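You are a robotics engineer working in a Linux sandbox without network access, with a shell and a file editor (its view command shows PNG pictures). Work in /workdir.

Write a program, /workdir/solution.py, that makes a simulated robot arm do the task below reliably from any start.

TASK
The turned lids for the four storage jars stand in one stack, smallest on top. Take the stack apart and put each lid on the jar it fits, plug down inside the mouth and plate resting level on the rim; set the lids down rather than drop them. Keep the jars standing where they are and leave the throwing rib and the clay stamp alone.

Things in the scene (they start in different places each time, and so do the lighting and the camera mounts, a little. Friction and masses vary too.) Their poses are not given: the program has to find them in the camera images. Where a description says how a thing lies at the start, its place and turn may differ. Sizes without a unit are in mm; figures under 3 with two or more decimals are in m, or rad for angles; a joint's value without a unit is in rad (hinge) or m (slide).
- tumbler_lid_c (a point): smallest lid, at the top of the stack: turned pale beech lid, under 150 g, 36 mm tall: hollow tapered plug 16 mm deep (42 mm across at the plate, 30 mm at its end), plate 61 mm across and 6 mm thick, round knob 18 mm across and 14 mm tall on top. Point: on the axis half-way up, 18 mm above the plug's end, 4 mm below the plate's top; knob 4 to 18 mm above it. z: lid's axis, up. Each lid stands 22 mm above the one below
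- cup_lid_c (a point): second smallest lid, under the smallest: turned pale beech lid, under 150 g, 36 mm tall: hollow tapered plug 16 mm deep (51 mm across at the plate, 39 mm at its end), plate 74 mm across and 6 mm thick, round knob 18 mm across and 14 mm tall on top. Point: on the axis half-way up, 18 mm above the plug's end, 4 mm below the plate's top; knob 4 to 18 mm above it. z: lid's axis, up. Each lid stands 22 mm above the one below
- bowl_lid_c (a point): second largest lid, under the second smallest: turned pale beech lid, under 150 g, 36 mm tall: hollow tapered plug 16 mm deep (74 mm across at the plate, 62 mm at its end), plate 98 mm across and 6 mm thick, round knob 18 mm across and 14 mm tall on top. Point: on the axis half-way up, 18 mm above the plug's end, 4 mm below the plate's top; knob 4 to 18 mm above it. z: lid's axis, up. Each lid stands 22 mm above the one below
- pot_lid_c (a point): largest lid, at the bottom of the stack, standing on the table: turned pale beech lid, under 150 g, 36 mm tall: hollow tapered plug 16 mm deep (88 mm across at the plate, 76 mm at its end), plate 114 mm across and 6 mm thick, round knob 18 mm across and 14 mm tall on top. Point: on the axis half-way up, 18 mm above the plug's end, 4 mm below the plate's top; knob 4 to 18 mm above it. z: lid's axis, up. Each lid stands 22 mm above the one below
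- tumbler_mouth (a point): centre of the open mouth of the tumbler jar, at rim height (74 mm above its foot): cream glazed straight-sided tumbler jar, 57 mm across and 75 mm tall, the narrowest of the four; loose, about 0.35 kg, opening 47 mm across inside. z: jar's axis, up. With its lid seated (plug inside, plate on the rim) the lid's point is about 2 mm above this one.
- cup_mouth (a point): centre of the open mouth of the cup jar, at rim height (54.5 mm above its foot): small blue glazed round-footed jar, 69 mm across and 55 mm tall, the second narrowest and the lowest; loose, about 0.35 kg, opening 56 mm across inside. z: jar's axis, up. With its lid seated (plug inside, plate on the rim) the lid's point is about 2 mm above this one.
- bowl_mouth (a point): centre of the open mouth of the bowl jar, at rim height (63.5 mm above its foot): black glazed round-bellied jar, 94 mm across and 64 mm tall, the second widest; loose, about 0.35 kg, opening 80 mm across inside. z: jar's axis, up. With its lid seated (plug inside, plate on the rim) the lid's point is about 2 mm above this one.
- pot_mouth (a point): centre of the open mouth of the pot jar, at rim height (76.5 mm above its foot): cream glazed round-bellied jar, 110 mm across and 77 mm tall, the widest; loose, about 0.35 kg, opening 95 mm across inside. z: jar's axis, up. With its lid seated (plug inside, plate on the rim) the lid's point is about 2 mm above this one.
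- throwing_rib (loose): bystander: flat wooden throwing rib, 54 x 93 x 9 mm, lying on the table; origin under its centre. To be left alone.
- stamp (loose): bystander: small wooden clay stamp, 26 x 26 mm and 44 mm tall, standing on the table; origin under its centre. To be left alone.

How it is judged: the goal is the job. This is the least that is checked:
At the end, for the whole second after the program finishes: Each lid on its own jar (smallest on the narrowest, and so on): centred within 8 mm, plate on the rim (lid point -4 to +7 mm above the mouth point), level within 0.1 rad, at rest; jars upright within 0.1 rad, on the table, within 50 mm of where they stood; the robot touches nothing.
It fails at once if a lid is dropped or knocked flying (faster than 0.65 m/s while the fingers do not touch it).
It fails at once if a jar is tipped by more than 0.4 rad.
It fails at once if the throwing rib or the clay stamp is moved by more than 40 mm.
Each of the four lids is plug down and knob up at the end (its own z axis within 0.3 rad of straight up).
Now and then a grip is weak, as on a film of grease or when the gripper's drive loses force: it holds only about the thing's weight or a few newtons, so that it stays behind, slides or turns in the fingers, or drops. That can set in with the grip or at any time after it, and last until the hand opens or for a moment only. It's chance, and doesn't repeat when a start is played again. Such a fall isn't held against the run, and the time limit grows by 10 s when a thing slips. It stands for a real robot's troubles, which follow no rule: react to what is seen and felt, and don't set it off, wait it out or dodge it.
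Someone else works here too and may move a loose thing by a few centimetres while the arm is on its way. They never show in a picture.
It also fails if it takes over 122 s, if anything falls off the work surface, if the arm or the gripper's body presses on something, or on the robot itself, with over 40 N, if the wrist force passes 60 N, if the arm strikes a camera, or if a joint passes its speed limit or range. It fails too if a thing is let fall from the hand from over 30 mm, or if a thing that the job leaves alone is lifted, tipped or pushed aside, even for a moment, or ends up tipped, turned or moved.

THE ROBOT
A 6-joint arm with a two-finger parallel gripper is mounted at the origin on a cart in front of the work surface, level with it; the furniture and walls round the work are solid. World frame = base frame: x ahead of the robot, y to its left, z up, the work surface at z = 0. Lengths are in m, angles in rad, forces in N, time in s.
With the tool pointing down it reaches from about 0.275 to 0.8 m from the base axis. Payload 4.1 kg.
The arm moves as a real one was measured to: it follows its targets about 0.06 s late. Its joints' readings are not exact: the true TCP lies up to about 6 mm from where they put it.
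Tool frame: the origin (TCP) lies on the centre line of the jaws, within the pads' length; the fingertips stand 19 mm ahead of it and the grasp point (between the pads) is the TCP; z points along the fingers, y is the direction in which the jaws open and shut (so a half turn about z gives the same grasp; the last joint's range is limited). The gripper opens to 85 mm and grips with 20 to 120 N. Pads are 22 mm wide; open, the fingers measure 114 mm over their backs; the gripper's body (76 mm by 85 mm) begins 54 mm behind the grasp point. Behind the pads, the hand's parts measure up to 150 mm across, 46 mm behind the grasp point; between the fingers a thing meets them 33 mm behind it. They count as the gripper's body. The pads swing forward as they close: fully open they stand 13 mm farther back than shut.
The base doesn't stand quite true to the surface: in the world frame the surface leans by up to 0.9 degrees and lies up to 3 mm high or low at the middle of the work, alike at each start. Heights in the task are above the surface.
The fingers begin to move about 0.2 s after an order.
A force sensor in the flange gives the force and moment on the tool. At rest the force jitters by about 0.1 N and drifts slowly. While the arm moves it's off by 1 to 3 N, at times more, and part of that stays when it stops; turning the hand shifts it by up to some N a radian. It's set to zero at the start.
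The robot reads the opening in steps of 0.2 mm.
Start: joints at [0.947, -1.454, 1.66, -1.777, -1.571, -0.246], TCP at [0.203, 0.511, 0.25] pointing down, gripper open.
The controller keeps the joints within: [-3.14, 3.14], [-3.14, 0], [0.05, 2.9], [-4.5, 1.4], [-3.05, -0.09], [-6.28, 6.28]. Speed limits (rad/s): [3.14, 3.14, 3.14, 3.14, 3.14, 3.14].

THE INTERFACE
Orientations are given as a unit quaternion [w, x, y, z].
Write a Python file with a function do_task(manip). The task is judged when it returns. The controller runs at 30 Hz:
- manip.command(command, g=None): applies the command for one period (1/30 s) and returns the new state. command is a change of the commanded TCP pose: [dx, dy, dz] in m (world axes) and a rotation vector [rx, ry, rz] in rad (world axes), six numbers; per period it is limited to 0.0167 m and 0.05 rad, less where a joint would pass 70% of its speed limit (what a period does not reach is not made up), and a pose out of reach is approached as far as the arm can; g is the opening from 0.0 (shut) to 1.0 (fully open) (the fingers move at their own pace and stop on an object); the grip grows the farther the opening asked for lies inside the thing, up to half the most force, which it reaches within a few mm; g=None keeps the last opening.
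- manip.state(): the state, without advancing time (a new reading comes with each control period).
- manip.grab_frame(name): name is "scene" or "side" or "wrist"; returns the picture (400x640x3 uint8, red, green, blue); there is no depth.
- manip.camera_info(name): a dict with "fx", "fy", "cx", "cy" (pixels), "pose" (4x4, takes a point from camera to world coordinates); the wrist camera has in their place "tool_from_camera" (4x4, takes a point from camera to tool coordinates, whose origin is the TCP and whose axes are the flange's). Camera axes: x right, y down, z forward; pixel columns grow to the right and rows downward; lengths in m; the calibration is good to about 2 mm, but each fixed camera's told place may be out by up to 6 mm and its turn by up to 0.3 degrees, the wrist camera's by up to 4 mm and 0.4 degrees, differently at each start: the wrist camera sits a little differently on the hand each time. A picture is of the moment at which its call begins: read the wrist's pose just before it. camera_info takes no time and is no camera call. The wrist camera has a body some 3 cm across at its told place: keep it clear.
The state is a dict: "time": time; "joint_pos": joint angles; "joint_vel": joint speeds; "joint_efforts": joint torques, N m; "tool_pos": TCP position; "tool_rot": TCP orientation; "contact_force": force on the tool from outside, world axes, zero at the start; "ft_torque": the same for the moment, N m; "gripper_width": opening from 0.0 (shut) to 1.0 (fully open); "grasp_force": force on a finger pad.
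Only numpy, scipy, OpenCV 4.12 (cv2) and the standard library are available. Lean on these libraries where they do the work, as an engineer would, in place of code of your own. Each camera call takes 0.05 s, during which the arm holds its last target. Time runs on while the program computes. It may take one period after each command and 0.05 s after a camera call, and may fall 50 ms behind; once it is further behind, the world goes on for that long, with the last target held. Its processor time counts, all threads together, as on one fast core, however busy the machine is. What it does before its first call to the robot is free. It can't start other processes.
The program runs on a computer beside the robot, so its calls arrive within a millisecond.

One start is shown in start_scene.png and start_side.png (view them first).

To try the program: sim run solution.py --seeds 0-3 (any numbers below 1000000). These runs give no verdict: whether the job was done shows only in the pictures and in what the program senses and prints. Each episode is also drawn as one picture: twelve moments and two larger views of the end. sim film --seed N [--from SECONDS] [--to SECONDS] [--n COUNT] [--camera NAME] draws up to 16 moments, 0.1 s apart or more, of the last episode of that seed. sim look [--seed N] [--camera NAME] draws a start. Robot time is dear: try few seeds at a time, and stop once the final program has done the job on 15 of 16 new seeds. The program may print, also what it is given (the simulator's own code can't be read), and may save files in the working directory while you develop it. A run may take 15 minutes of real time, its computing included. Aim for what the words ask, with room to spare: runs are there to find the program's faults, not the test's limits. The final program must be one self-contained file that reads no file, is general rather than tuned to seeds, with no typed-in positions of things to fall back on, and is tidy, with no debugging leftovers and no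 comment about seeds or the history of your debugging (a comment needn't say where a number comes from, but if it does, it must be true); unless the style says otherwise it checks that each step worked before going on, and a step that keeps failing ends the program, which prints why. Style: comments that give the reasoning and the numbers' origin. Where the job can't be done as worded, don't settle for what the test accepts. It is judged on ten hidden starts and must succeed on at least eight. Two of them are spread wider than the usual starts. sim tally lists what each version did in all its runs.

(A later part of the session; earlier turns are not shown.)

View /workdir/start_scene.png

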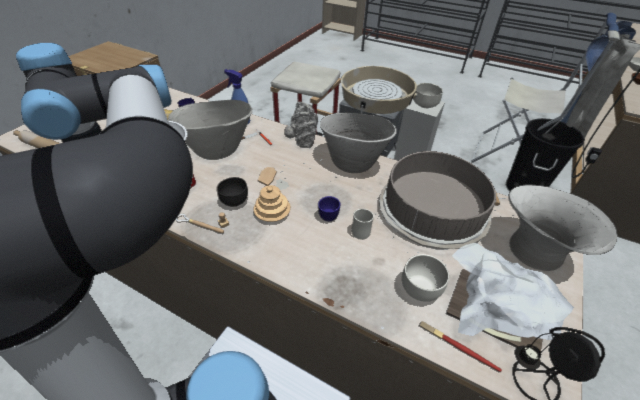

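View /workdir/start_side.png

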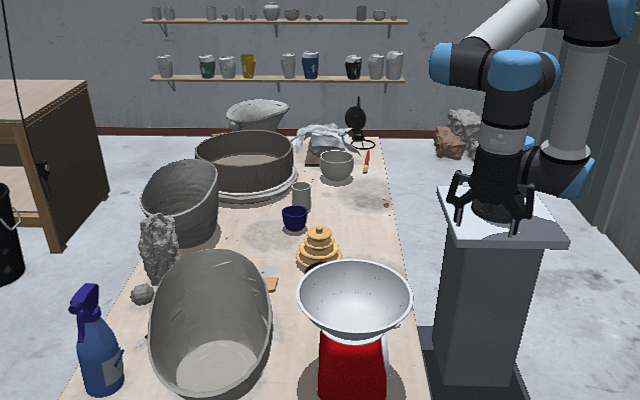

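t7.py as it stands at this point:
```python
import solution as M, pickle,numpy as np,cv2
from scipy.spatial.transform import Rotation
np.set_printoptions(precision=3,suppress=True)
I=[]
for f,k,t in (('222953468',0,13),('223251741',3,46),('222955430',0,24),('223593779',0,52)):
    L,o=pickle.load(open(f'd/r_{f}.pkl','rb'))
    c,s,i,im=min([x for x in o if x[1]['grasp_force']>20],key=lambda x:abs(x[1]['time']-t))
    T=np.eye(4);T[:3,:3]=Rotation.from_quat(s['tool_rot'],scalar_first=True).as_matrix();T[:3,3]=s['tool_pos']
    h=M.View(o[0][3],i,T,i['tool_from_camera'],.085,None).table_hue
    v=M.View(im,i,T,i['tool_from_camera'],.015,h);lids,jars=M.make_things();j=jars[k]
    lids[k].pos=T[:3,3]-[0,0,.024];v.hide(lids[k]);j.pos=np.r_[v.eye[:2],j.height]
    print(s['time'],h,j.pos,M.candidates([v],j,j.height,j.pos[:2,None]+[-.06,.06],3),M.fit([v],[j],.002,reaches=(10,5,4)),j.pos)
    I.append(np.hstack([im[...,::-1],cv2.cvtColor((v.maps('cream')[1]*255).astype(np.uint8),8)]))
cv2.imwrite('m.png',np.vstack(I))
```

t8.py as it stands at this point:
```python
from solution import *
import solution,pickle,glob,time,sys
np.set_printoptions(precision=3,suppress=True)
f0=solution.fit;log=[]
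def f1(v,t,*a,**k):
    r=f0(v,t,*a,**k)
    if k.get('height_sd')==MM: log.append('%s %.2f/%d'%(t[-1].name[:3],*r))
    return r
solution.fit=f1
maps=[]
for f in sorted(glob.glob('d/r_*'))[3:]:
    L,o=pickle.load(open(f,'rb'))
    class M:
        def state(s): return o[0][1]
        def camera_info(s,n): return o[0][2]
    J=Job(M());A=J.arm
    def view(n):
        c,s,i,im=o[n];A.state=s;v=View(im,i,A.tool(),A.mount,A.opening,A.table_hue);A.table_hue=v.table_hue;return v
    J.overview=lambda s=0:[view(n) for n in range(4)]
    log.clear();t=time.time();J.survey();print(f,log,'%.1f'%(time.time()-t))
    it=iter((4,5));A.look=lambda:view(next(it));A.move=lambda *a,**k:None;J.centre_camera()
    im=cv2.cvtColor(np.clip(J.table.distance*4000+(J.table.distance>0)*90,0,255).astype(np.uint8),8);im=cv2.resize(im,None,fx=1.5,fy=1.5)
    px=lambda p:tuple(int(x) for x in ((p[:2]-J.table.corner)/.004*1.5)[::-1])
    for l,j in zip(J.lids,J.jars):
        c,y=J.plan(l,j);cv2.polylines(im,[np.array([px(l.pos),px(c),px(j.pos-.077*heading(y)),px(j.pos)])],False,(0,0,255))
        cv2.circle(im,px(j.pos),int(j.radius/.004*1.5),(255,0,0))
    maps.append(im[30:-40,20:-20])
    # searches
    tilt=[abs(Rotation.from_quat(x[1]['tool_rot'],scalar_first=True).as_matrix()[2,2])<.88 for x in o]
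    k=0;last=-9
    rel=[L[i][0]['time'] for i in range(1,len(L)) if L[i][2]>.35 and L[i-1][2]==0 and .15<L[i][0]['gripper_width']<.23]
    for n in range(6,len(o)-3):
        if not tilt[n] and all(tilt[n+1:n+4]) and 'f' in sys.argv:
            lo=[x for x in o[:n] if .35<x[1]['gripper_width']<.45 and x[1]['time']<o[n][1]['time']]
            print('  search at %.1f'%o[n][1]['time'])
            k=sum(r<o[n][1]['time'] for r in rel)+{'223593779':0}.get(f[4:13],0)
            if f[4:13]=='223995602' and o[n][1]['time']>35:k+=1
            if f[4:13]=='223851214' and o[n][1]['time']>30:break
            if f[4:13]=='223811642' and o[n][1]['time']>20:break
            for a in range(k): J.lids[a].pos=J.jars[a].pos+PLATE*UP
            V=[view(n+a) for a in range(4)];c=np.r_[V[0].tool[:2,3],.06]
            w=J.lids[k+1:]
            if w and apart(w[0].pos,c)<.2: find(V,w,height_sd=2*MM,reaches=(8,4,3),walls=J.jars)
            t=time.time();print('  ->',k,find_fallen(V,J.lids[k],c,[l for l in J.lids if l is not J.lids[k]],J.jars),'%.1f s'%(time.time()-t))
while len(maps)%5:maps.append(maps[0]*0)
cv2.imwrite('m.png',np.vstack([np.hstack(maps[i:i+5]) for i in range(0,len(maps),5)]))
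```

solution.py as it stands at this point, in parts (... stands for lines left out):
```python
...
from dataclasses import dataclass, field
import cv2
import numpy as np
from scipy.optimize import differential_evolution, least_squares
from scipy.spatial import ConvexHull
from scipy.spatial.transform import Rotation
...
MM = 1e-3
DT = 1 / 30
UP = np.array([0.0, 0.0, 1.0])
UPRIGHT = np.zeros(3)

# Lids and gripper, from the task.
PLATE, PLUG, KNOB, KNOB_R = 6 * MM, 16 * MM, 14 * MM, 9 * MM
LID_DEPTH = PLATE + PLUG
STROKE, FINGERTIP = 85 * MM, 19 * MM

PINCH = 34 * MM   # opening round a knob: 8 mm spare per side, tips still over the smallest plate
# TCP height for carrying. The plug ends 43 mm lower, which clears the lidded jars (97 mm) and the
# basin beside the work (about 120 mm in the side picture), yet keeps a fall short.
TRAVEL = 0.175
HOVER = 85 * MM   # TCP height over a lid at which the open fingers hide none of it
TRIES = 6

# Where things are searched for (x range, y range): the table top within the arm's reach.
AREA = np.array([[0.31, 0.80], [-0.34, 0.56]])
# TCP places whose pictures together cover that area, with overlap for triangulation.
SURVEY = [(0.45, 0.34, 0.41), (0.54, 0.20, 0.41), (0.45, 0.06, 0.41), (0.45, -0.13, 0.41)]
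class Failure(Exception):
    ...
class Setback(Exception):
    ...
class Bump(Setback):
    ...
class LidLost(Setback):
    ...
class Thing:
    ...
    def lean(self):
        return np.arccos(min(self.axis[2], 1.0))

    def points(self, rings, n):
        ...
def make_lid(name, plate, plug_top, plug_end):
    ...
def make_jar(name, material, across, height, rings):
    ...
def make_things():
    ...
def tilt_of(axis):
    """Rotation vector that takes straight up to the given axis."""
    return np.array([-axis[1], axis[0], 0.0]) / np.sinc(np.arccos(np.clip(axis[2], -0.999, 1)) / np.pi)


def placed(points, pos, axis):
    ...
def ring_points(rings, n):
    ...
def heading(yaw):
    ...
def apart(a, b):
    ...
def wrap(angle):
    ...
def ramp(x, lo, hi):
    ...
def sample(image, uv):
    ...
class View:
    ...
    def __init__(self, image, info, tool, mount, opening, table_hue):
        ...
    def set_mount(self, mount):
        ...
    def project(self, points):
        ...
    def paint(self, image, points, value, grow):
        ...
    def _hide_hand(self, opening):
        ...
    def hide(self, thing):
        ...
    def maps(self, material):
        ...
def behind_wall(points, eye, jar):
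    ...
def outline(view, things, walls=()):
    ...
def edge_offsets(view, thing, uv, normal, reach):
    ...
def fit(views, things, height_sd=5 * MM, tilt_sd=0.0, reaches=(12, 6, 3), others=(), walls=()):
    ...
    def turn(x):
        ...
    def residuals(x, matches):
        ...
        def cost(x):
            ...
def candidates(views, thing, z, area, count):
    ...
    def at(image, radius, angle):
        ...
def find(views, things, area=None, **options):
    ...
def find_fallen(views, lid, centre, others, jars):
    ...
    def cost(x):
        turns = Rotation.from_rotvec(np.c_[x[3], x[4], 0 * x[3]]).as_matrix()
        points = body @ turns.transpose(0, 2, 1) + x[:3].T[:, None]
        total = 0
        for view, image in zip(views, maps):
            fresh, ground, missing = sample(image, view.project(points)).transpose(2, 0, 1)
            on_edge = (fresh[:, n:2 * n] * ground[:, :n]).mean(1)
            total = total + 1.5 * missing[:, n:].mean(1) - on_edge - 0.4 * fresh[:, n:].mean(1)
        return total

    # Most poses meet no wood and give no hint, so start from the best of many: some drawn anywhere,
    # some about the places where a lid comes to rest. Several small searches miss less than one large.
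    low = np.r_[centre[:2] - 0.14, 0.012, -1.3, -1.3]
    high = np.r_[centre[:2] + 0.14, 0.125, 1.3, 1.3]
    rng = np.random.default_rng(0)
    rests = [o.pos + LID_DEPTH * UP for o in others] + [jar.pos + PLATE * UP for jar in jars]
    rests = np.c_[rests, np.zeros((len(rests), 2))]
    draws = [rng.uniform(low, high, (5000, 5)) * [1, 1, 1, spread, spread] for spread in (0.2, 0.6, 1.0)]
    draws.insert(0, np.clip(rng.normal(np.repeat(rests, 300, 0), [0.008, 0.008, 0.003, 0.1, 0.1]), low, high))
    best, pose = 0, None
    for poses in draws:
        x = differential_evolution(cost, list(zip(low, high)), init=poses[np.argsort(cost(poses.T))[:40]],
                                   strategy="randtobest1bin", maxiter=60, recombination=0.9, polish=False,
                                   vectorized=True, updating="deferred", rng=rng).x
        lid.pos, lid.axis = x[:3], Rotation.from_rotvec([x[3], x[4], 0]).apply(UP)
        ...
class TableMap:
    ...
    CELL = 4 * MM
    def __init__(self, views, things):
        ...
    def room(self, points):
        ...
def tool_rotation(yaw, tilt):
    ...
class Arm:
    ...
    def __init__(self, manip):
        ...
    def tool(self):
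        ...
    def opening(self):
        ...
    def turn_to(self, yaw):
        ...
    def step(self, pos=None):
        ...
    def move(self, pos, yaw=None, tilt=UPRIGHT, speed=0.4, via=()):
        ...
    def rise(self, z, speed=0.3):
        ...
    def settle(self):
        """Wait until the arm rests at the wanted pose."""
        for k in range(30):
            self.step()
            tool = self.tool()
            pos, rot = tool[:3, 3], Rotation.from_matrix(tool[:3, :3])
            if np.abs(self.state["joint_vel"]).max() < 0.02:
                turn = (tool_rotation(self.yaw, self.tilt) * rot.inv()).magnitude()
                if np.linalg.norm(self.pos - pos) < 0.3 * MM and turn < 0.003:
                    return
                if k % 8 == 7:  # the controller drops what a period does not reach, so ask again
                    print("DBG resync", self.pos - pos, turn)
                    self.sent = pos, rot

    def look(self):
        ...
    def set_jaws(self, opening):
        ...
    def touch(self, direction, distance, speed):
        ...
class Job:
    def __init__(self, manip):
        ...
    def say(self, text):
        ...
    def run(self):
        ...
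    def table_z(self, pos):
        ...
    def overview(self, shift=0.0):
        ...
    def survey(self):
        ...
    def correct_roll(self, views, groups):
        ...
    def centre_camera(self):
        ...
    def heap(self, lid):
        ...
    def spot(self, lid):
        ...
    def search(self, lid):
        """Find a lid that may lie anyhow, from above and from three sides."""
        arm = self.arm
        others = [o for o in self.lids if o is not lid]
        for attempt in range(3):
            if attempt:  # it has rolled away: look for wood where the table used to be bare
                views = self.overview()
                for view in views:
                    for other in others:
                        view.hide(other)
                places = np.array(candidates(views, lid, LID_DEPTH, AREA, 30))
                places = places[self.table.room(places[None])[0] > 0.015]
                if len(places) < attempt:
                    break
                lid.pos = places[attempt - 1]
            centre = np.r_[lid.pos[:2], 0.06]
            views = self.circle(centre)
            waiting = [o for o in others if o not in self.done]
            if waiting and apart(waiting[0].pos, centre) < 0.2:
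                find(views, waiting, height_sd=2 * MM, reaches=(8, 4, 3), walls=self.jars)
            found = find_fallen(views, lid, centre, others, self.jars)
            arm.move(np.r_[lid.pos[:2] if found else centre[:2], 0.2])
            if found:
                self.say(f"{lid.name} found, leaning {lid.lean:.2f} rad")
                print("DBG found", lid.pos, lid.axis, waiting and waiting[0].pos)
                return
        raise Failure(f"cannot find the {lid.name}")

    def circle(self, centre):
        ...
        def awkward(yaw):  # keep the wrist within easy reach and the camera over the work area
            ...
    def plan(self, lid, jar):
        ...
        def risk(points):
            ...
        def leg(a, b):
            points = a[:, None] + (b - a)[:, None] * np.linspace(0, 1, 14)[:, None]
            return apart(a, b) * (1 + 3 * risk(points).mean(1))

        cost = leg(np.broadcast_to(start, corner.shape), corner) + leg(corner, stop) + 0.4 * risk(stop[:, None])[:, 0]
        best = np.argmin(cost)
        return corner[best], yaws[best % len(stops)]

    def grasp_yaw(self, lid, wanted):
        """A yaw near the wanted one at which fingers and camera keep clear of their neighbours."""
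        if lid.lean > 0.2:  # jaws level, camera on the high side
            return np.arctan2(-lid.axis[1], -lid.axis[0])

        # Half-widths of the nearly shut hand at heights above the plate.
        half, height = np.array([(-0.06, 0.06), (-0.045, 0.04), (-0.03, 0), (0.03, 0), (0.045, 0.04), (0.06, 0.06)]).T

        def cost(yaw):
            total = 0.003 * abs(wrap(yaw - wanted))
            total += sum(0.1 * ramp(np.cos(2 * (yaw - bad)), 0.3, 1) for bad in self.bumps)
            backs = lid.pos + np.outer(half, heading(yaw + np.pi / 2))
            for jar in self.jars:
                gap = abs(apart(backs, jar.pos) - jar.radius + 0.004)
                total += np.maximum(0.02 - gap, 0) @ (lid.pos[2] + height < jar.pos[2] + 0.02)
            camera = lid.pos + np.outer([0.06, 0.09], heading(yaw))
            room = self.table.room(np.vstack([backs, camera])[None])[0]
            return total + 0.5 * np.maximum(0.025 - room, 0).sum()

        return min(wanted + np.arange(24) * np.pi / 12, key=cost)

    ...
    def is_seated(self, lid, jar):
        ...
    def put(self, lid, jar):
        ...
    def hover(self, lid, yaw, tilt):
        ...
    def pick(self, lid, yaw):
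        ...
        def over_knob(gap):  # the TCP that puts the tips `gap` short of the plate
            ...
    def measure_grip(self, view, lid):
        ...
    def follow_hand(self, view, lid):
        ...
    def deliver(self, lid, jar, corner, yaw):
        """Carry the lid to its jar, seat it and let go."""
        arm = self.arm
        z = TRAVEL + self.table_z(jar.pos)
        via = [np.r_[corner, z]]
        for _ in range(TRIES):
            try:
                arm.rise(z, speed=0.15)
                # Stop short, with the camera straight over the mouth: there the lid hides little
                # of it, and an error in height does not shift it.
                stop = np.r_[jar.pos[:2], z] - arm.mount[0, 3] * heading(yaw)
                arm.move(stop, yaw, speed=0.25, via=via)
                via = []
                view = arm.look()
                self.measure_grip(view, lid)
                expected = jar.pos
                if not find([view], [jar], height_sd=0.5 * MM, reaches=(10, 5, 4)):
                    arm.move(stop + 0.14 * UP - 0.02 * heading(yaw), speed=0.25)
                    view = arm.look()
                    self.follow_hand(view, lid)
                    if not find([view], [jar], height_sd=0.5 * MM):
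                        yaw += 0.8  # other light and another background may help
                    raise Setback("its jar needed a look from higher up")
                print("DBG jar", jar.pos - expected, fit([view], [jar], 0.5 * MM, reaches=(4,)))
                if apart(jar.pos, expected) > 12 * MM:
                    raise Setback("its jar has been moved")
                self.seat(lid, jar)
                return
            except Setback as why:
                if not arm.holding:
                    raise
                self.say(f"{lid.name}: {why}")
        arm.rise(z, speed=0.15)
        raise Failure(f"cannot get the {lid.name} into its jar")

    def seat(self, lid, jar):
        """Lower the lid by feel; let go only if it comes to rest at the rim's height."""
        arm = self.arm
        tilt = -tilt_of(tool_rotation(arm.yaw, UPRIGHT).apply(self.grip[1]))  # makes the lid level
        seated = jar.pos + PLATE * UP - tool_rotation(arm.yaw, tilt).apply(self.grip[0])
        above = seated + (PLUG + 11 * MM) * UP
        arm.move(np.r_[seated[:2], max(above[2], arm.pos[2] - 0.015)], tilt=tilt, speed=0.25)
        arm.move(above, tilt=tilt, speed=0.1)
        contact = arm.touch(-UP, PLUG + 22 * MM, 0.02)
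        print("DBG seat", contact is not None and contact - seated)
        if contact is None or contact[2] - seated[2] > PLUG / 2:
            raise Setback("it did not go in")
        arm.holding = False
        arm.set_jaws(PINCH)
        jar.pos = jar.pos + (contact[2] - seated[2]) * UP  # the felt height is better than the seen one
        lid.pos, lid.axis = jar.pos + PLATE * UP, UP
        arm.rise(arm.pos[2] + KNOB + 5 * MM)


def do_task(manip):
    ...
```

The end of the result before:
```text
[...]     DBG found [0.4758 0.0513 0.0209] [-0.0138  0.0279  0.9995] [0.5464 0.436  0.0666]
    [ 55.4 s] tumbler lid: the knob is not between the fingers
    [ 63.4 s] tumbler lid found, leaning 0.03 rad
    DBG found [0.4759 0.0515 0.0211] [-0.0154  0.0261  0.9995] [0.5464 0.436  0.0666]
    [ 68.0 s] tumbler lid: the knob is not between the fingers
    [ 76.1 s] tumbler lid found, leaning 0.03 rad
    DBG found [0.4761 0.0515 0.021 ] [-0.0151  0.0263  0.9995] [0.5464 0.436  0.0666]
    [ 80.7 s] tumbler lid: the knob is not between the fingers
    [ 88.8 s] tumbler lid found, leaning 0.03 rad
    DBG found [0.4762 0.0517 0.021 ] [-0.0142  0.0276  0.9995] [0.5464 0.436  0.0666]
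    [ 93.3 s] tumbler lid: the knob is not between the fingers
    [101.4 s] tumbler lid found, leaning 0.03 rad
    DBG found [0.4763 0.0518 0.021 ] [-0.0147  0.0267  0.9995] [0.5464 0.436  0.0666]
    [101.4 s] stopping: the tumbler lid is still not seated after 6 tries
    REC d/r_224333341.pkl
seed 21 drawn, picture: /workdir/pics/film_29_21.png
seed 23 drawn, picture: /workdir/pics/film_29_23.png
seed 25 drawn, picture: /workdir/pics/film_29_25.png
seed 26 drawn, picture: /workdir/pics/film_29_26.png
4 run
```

```bash
cd /workdir; python3 - <<'E'
import cv2,numpy as np,pickle
R=[]
for f,a,b in (('224305365',13,43),('224324129',13,27),('224333341',14,56)):
    F=[x for x in pickle.load(open(f'd/r_{f}.pkl','rb'))[1] if a<x[1]['time']<b]
    if f=='224333341': F=F[:5]+F[9:]
    I=[cv2.putText(x[3][...,::-1].copy(),'%.1f'%x[1]['time'],(5,20),0,.7,(0,0,255),2) for x in F][:15]
    while len(I)%5: I.append(I[0]*0)
    R+=[np.hstack(I[i:i+5]) for i in range(0,len(I),5)]
cv2.imwrite('m.png',cv2.resize(np.vstack(R),None,fx=.6,fy=.6,interpolation=cv2.INTER_AREA))
E
```

View /workdir/m.png

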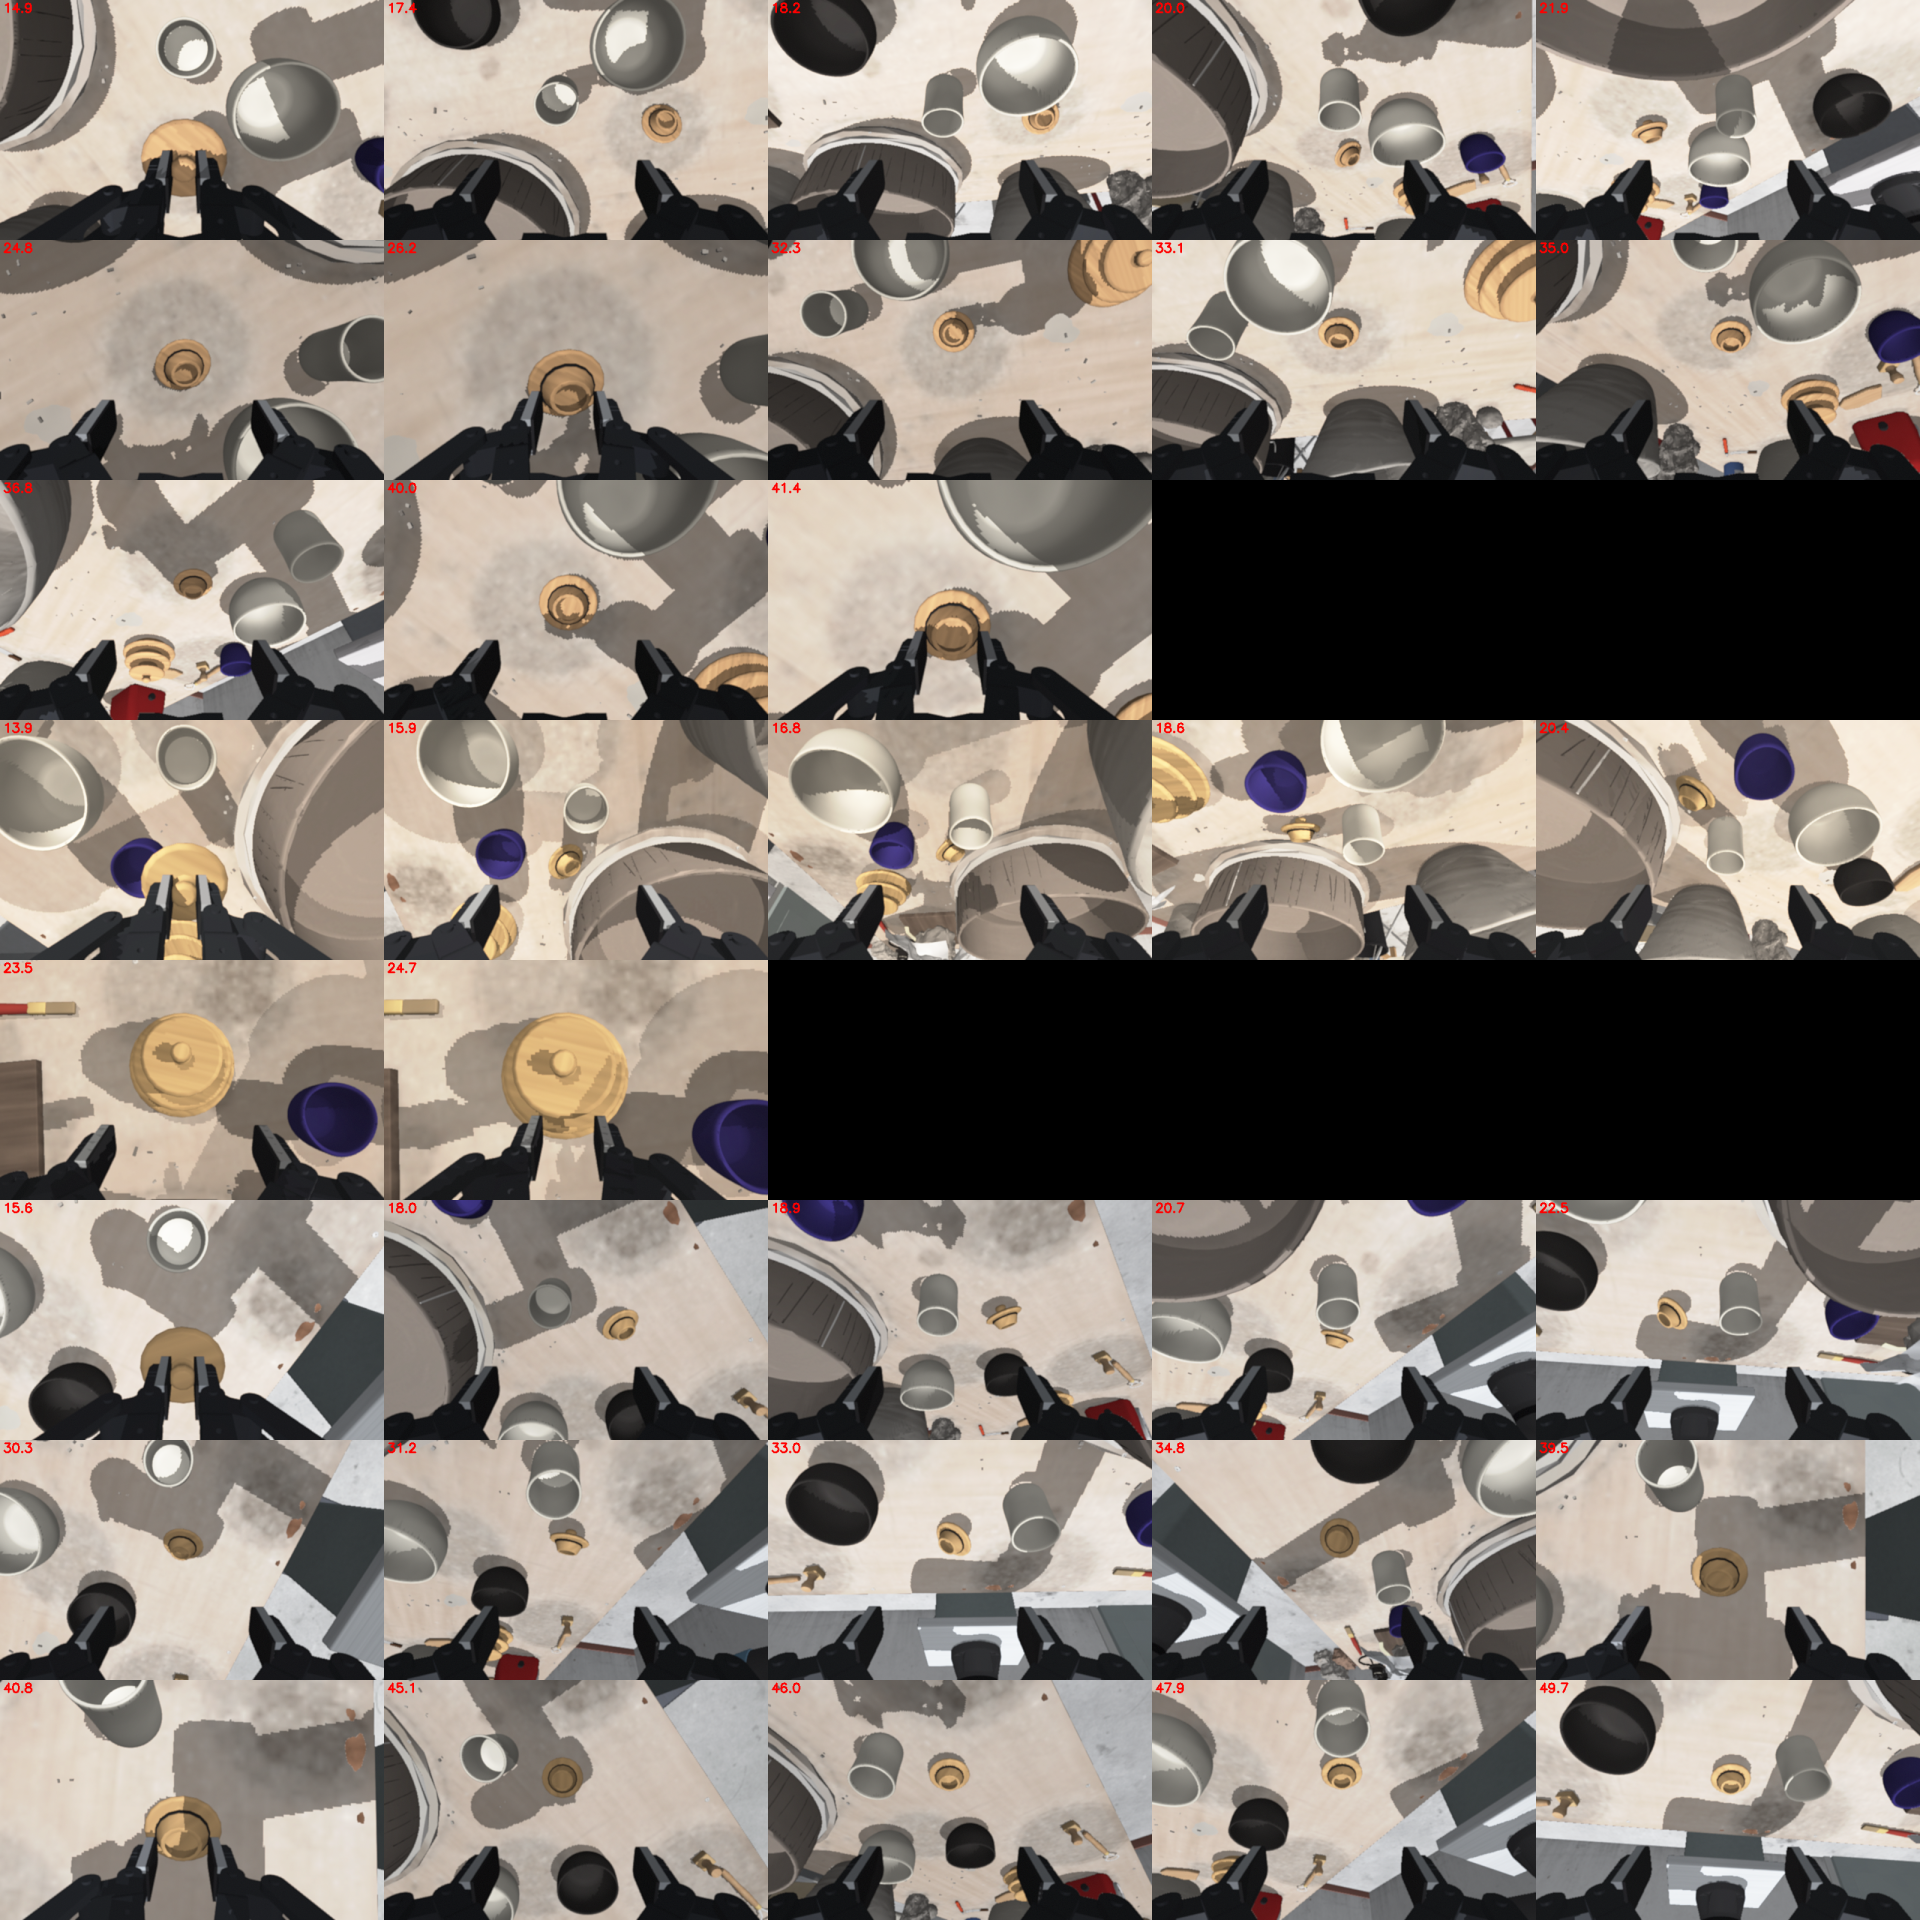

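```bash
cd /workdir; python3 - <<'E'
s=open('solution.py').read()
def rep(a,b):
    global s
    assert s.count(a)==1,a
    s=s.replace(a,b)
a=s.index("# TCP height for carrying.");b=s.index("HOVER = 85")
s=s[:a]+"""TRAVEL = 0.16     # TCP height of the empty hand on its way
CLUTTER = 0.12    # height of the basin beside the work, read from the side picture
"""+s[b:]
rep("""    return np.array([-axis[1], axis[0], 0.0]) / np.sinc(np.arccos(np.clip(axis[2], -0.999, 1)) / np.pi)
""","""    return np.arccos(np.clip(axis[2], -1, 1)) * heading(np.arctan2(axis[0], -axis[1]))
""")
rep("return np.arccos(min(self.axis[2], 1.0))","return np.arccos(np.clip(self.axis[2], -1, 1))")
rep("np.linalg.norm(self.pos - pos) < 0.3 * MM and turn","np.linalg.norm(self.pos - pos) < 0.8 * MM and turn")
a=s.index("        lid.pos, lid.axis = x[:3], Rotation.from_rotvec([x[3], x[4], 0]).apply(UP)");b=s.index("    if pose:\n")
s=s[:a]+'''        print("DBG cost", cost(x[:, None]))
        if cost(x[:, None])[0] > -0.5:  # too little wood that the other lids do not explain
            continue
        axis = Rotation.from_rotvec([x[3], x[4], 0]).apply(UP)
        # The plate looks the same from both sides; upside down is believed only if clearly better.
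        for lid.pos, lid.axis, trust in ((x[:3], axis, 1.0), (x[:3] - PLATE * axis, -axis, 0.8)):
            share, count = fit(views, [lid], 10 * MM, 0.2, (8, 5, 3), others, jars)
            print("DBG fallen", round(share, 2), count, lid.pos, round(lid.lean, 2))
            lifted = lid.pos[2] + mid * lid.axis[2] > 0.01  # the flat rib lies lower than any plate can
            if share > 0.55 and count >= 30 and lifted and trust * share ** 2 * count > best:
                best, pose = trust * share ** 2 * count, (lid.pos, lid.axis)
'''+s[b:]
rep("""            if found:
                self.say(f"{lid.name} found""","""            if found and lid.lean > np.pi / 2:
                raise Failure(f"the {lid.name} lies upside down, and this program cannot turn it over")
            if found:
                self.say(f"{lid.name} found""")
rep("""    def grasp_yaw(self""","""    def carry_height(self, lid, jar, way):
        \"\"\"The lowest safe TCP height along a way: the shorter a fall, the less likely a lid turns over.\"\"\"
        points = np.vstack([np.linspace(a[:2], b[:2], 20) for a, b in zip(way, way[1:])])
        tops = [(j, j.pos[2]) for j in self.jars] + [(o, o.pos[2] + KNOB) for o in self.lids if o is not lid]
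        # Whatever stands within 6 cm of the way counts, as someone may move it that far.
        top = max(z for thing, z in tops if apart(points, thing.pos).min() < thing.radius + lid.radius + 0.06)
        if self.table.room(points[None]).min() < lid.radius + 0.005:
            top = max(top, CLUTTER)
        hanging = self.grip[0][2] + LID_DEPTH + lid.radius * np.linalg.norm(self.grip[1][:2])
        # The camera also needs some height over a wide mouth to see enough of it past the lid.
        return max(top + 0.012 + hanging, jar.pos[2] + 0.035 + 0.85 * jar.radius, self.arm.pos[2] + 0.025)

    def grasp_yaw(self""")
rep("""        z = TRAVEL + self.table_z(jar.pos)
""","""        z = self.carry_height(lid, jar, [lid.pos, corner, jar.pos - arm.mount[0, 3] * heading(yaw), jar.pos])
""")
rep("arm.move(stop, yaw, speed=0.25, via=via)","arm.move(stop, yaw, speed=0.22, via=via)")
rep("""        arm.move(np.r_[seated[:2], max(above[2], arm.pos[2] - 0.015)], tilt=tilt, speed=0.25)
""","""        arm.rise(above[2])
        arm.move(np.r_[seated[:2], arm.pos[2]], tilt=tilt, speed=0.22)
""")
open('solution.py','w').write(s)
s=open('t8.py').read()
s=s.replace("            if f[4:13]=='223811642'","            if f[4:13] in ('224305365','224324129','224333341') and o[n][1]['time']>47:break\n            if f[4:13]=='223811642'")
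open('t8.py','w').write(s)
E
OMP_NUM_THREADS=1 python3 t8.py f > o3.txt;  grep -vE "DBG (roll|offset)|^ \[" o3.txt | cut -c1-60 | awk '/DBG cost/{printf "\n   %s",$3;next} /DBG fallen/{printf " | %s/%s lean %s",$3,$4,$NF;next} {printf "\n%s",$0}'
```

```text

d/r_222953468.pkl ['tum 0.80/51', 'tum 0.69/44', 'tum 0.64/4
d/r_222955367.pkl ['tum 0.94/60', 'cup 1.00/64', 'bow 1.00/6
d/r_222955430.pkl ['tum 0.98/63', 'cup 0.83/53', 'cup 0.87/5
d/r_223008587.pkl ['tum 0.64/41', 'tum 0.70/45', 'tum 0.33/1
  search at 44.9
   [1.686]
   [-5.319] | 0.92/253 lean 0.02 | 0.9/293 lean 3.12
   [-5.318] | 0.92/253 lean 0.02 | 0.9/291 lean 3.12
   [-5.297] | 0.92/253 lean 0.02 | 0.89/288 lean 3.12
  -> 3 True 0.7 s
d/r_223135745.pkl ['tum 0.72/46', 'tum 0.67/43', 'tum 0.72/4
d/r_223136287.pkl ['tum 0.75/48', 'tum 0.54/19', 'tum 0.70/2
d/r_223140973.pkl ['tum 0.44/28', 'tum 0.70/45', 'tum 0.71/3
d/r_223222796.pkl ['tum 1.00/64', 'cup 0.85/56', 'cup 1.00/6
  search at 23.4
   [-1.276] | 0.98/99 lean 0.04 | 0.75/114 lean 3.03
   [-1.254] | 0.99/99 lean 0.04 | 0.75/111 lean 3.01
   [-1.274] | 0.98/99 lean 0.04 | 0.78/118 lean 3.02
   [-0.786] | 0.75/80 lean 1.66 | 0.38/32 lean 2.3
  -> 1 True 0.8 s
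d/r_223237570.pkl ['tum 0.80/51', 'tum 0.94/60', 'cup 0.62/4
d/r_223244599.pkl ['tum 0.67/43', 'tum 0.89/57', 'cup 0.95/6
d/r_223251741.pkl ['tum 0.30/19', 'tum 0.89/57', 'cup 0.92/5
d/r_223319117.pkl ['tum 0.73/47', 'tum 0.50/32', 'tum 0.50/3
d/r_223593779.pkl ['tum 0.92/59', 'cup 1.00/68', 'bow 0.93/6
  search at 15.0
   [0.004]
   [-4.939] | 0.99/299 lean 0.01 | 0.88/259 lean 3.14
   [-4.933] | 0.99/300 lean 0.01 | 0.87/258 lean 3.14
   [-4.923] | 0.99/299 lean 0.01 | 0.87/257 lean 3.14
  -> 0 True 0.7 s
  search at 28.6
   [0.066]
   [-2.169] | 0.72/195 lean 0.02 | 0.65/189 lean 3.11
   [-2.097] | 0.72/196 lean 0.02 | 0.64/186 lean 3.11
   [0.04]
  -> 0 True 0.6 s
  search at 65.7
   [-5.527] | 1.0/251 lean 0.01 | 0.81/226 lean 3.11
   [-5.527] | 1.0/251 lean 0.01 | 0.81/230 lean 3.11
   [-5.528] | 1.0/251 lean 0.01 | 0.8/221 lean 3.11
   [-5.514] | 1.0/251 lean 0.01 | 0.8/227 lean 3.11
  -> 2 True 0.9 s
d/r_223615727.pkl ['tum 1.00/64', 'cup 0.85/56', 'cup 1.00/6
  search at 34.9
   [-1.42] | 0.97/114 lean 0.02 | 0.8/127 lean 3.12
   [-1.425] | 0.97/113 lean 0.02 | 0.78/124 lean 3.11
   [-1.428] | 0.97/113 lean 0.02 | 0.8/126 lean 3.11
   [-1.427] | 0.97/113 lean 0.02 | 0.78/122 lean 3.11
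  -> 2 True 0.9 s
  search at 62.0
   [-0.637] | 0.14/26 lean 1.33 | 0.14/25 lean 1.69
   [-4.682] | 0.96/234 lean 0.01 | 0.91/269 lean 3.13
   [-4.69] | 0.96/234 lean 0.01 | 0.91/268 lean 3.13
   [-4.676] | 0.96/234 lean 0.01 | 0.92/270 lean 3.13
  -> 3 True 0.9 s
d/r_223811642.pkl ['tum 0.75/48', 'tum 0.81/52', 'tum 0.92/5
  search at 15.2
   [-1.887] | 0.89/152 lean 0.04 | 0.68/109 lean 2.83
   [-2.295] | 0.51/126 lean 0.15 | 0.5/117 lean 2.72
   [-1.904] | 0.89/152 lean 0.04 | 0.64/105 lean 2.84
   [-1.899] | 0.9/153 lean 0.04 | 0.69/110 lean 2.82
  -> 0 True 0.9 s
  search at 28.4
d/r_223851214.pkl ['tum 1.00/64', 'cup 0.91/58', 'bow 1.00/6
  search at 14.6
   [-0.]
   [-4.592] | 0.98/269 lean 0.01 | 0.86/258 lean 3.12
   [-4.575] | 0.98/269 lean 0.01 | 0.87/261 lean 3.12
   [-4.569] | 0.98/269 lean 0.01 | 0.86/259 lean 3.12
  -> 0 True 0.7 s
  search at 24.9
   [-0.]
   [-4.588] | 0.99/267 lean 0.01 | 0.87/259 lean 3.12
   [-4.598] | 0.99/267 lean 0.01 | 0.88/259 lean 3.12
   [-4.602] | 0.99/267 lean 0.01 | 0.87/259 lean 3.12
  -> 0 True 0.7 s
  search at 35.2
d/r_223930179.pkl ['tum 0.64/41', 'tum 0.62/40', 'tum 0.84/3
  search at 16.0
   [0.348]
   [-4.139] | 0.93/227 lean 0.04 | 0.75/201 lean 3.1
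   [-4.144] | 0.93/227 lean 0.04 | 0.75/201 lean 3.1
   [-4.147] | 0.93/226 lean 0.04 | 0.76/201 lean 3.09
  -> 0 True 0.7 s
  search at 38.7
   [-0.956] | 0.98/99 lean 0.02 | 0.71/103 lean 2.92
   [-0.946] | 0.98/99 lean 0.02 | 0.72/104 lean 2.91
   [-0.92] | 0.98/99 lean 0.02 | 0.75/111 lean 2.91
   [-0.611] | 0.71/67 lean 0.55 | 0.82/88 lean 2.63
  -> 1 True 0.8 s
  search at 64.9
   [0.768]
   [-4.952] | 0.96/246 lean 0.01 | 0.88/258 lean 3.13
   [-4.966] | 0.96/245 lean 0.01 | 0.89/261 lean 3.12
   [-4.95] | 0.96/246 lean 0.01 | 0.87/255 lean 3.13
  -> 2 True 0.7 s
d/r_223995602.pkl ['tum 0.64/41', 'tum 0.48/31', 'tum 0.53/3
  search at 28.9
   [-5.394] | 0.93/256 lean 0.01 | 0.78/256 lean 3.11
   [-5.395] | 0.93/257 lean 0.01 | 0.78/255 lean 3.11
   [-5.401] | 0.94/259 lean 0.01 | 0.78/254 lean 3.11
   [-5.404] | 0.93/258 lean 0.01 | 0.77/253 lean 3.11
  -> 1 True 0.9 s
  search at 42.1
   [-1.369] | 0.99/129 lean 0.04 | 0.84/152 lean 3.1
   [-1.366] | 0.98/129 lean 0.04 | 0.83/151 lean 3.1
   [-1.368] | 0.98/129 lean 0.04 | 0.82/150 lean 3.1
   [-1.357] | 0.98/129 lean 0.04 | 0.84/153 lean 3.1
  -> 2 True 1.0 s
  search at 67.2
   [-1.279] | 0.14/27 lean 1.23 | 0.09/22 lean 2.03
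   [-4.367] | 0.83/245 lean 0.96 | 0.59/178 lean 2.18
   [-4.369] | 0.83/245 lean 0.96 | 0.59/178 lean 2.18
   [-4.364] | 0.83/244 lean 0.96 | 0.59/178 lean 2.18
  -> 3 True 0.9 s
  search at 80.8
   [-4.216] | 0.81/236 lean 0.95 | 0.57/170 lean 2.18
   [-4.241] | 0.81/236 lean 0.95 | 0.56/166 lean 2.18
   [-4.229] | 0.82/237 lean 0.95 | 0.57/170 lean 2.18
   [-4.233] | 0.82/237 lean 0.95 | 0.56/167 lean 2.18
  -> 3 True 1.0 s
d/r_224305365.pkl ['tum 0.75/48', 'tum 0.81/52', 'tum 0.92/5
  search at 17.4
   [0.566]
   [-1.848] | 0.5/117 lean 0.71 | 0.47/119 lean 2.42
   [-3.73] | 0.62/206 lean 0.44 | 0.89/280 lean 2.54
   [-3.724] | 0.6/201 lean 0.45 | 0.89/280 lean 2.54
  -> 0 True 0.8 s
  search at 32.3
   [0.574]
   [-5.321] | 0.98/305 lean 0.02 | 0.93/301 lean 3.11
   [-5.334] | 0.97/303 lean 0.02 | 0.91/300 lean 3.11
   [-5.338] | 0.97/303 lean 0.02 | 0.92/299 lean 3.11
  -> 0 True 0.8 s
  search at 45.2
   [0.827]
   [-5.278] | 0.96/286 lean 0.02 | 0.91/287 lean 3.11
   [-5.261] | 0.96/286 lean 0.02 | 0.91/286 lean 3.11
   [-5.271] | 0.96/285 lean 0.02 | 0.9/284 lean 3.1
  -> 0 True 0.7 s
  search at 58.0
d/r_224324129.pkl ['tum 1.00/64', 'cup 0.91/58', 'bow 0.96/6
  search at 15.9
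   [0.35]
   [-3.225] | 0.49/187 lean 0.49 | 0.89/339 lean 2.53
   [-3.226] | 0.49/186 lean 0.49 | 0.9/340 lean 2.53
   [-3.214] | 0.49/185 lean 0.49 | 0.9/338 lean 2.53
  -> 0 True 0.8 s
  search at 29.8
   [-0.361]
   [-0.327]
   [-0.329]
   [-0.347]
  -> 0 False 0.4 s
  search at 44.7
   [-1.614] | 0.82/144 lean 0.79 | 0.33/53 lean 2.27
   [-1.617] | 0.81/142 lean 0.79 | 0.33/54 lean 2.25
   [-1.125] | 0.57/65 lean 1.03 | 0.74/111 lean 1.76
   [-1.618] | 0.81/143 lean 0.79 | 0.33/54 lean 2.26
  -> 0 True 0.9 s
  search at 60.4
d/r_224333341.pkl ['tum 0.69/44', 'tum 0.73/47', 'tum 0.45/2
  search at 18.0
   [0.639]
   [-3.255] | 0.45/177 lean 0.47 | 0.89/360 lean 2.51
   [-3.261] | 0.45/176 lean 0.47 | 0.89/358 lean 2.51
   [-3.265] | 0.45/175 lean 0.47 | 0.88/357 lean 2.51
  -> 0 True 0.8 s
  search at 30.3
   [0.394]
   [-4.417] | 0.58/217 lean 0.58 | 0.93/329 lean 2.52
   [-4.448] | 0.58/215 lean 0.58 | 0.94/332 lean 2.52
   [-4.435] | 0.58/215 lean 0.58 | 0.94/331 lean 2.52
  -> 0 True 0.7 s
  search at 45.1
   [0.809]
   [-5.372] | 1.0/290 lean 0.03 | 0.93/293 lean 3.11
   [-5.369] | 1.0/290 lean 0.03 | 0.93/296 lean 3.11
   [-5.372] | 1.0/290 lean 0.03 | 0.94/298 lean 3.11
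  -> 0 True 0.7 s
  search at 57.7
d/r_224403639.pkl ['tum 1.00/64', 'cup 0.83/53', 'cup 0.99/6
  search at 15.8
   [0.639]
   [-5.396] | 0.94/279 lean 0.02 | 0.86/266 lean 3.12
   [-5.395] | 0.94/279 lean 0.02 | 0.86/267 lean 3.12
   [-5.389] | 0.94/279 lean 0.02 | 0.86/266 lean 3.12
  -> 0 True 0.7 s
  search at 52.5
   [0.9]
   [-4.454] | 0.98/278 lean 0.02 | 0.9/269 lean 3.11
   [-4.444] | 0.98/277 lean 0.02 | 0.89/268 lean 3.11
   [-4.458] | 0.98/277 lean 0.02 | 0.91/270 lean 3.11
  -> 1 True 0.7 s
  search at 81.8
   [-4.67] | 0.88/260 lean 1.0 | 0.72/217 lean 2.15
   [-4.67] | 0.88/261 lean 1.0 | 0.72/217 lean 2.15
   [-4.67] | 0.88/260 lean 1.0 | 0.73/219 lean 2.15
   [-4.674] | 0.87/259 lean 1.0 | 0.73/219 lean 2.15
  -> 2 True 0.9 s
```

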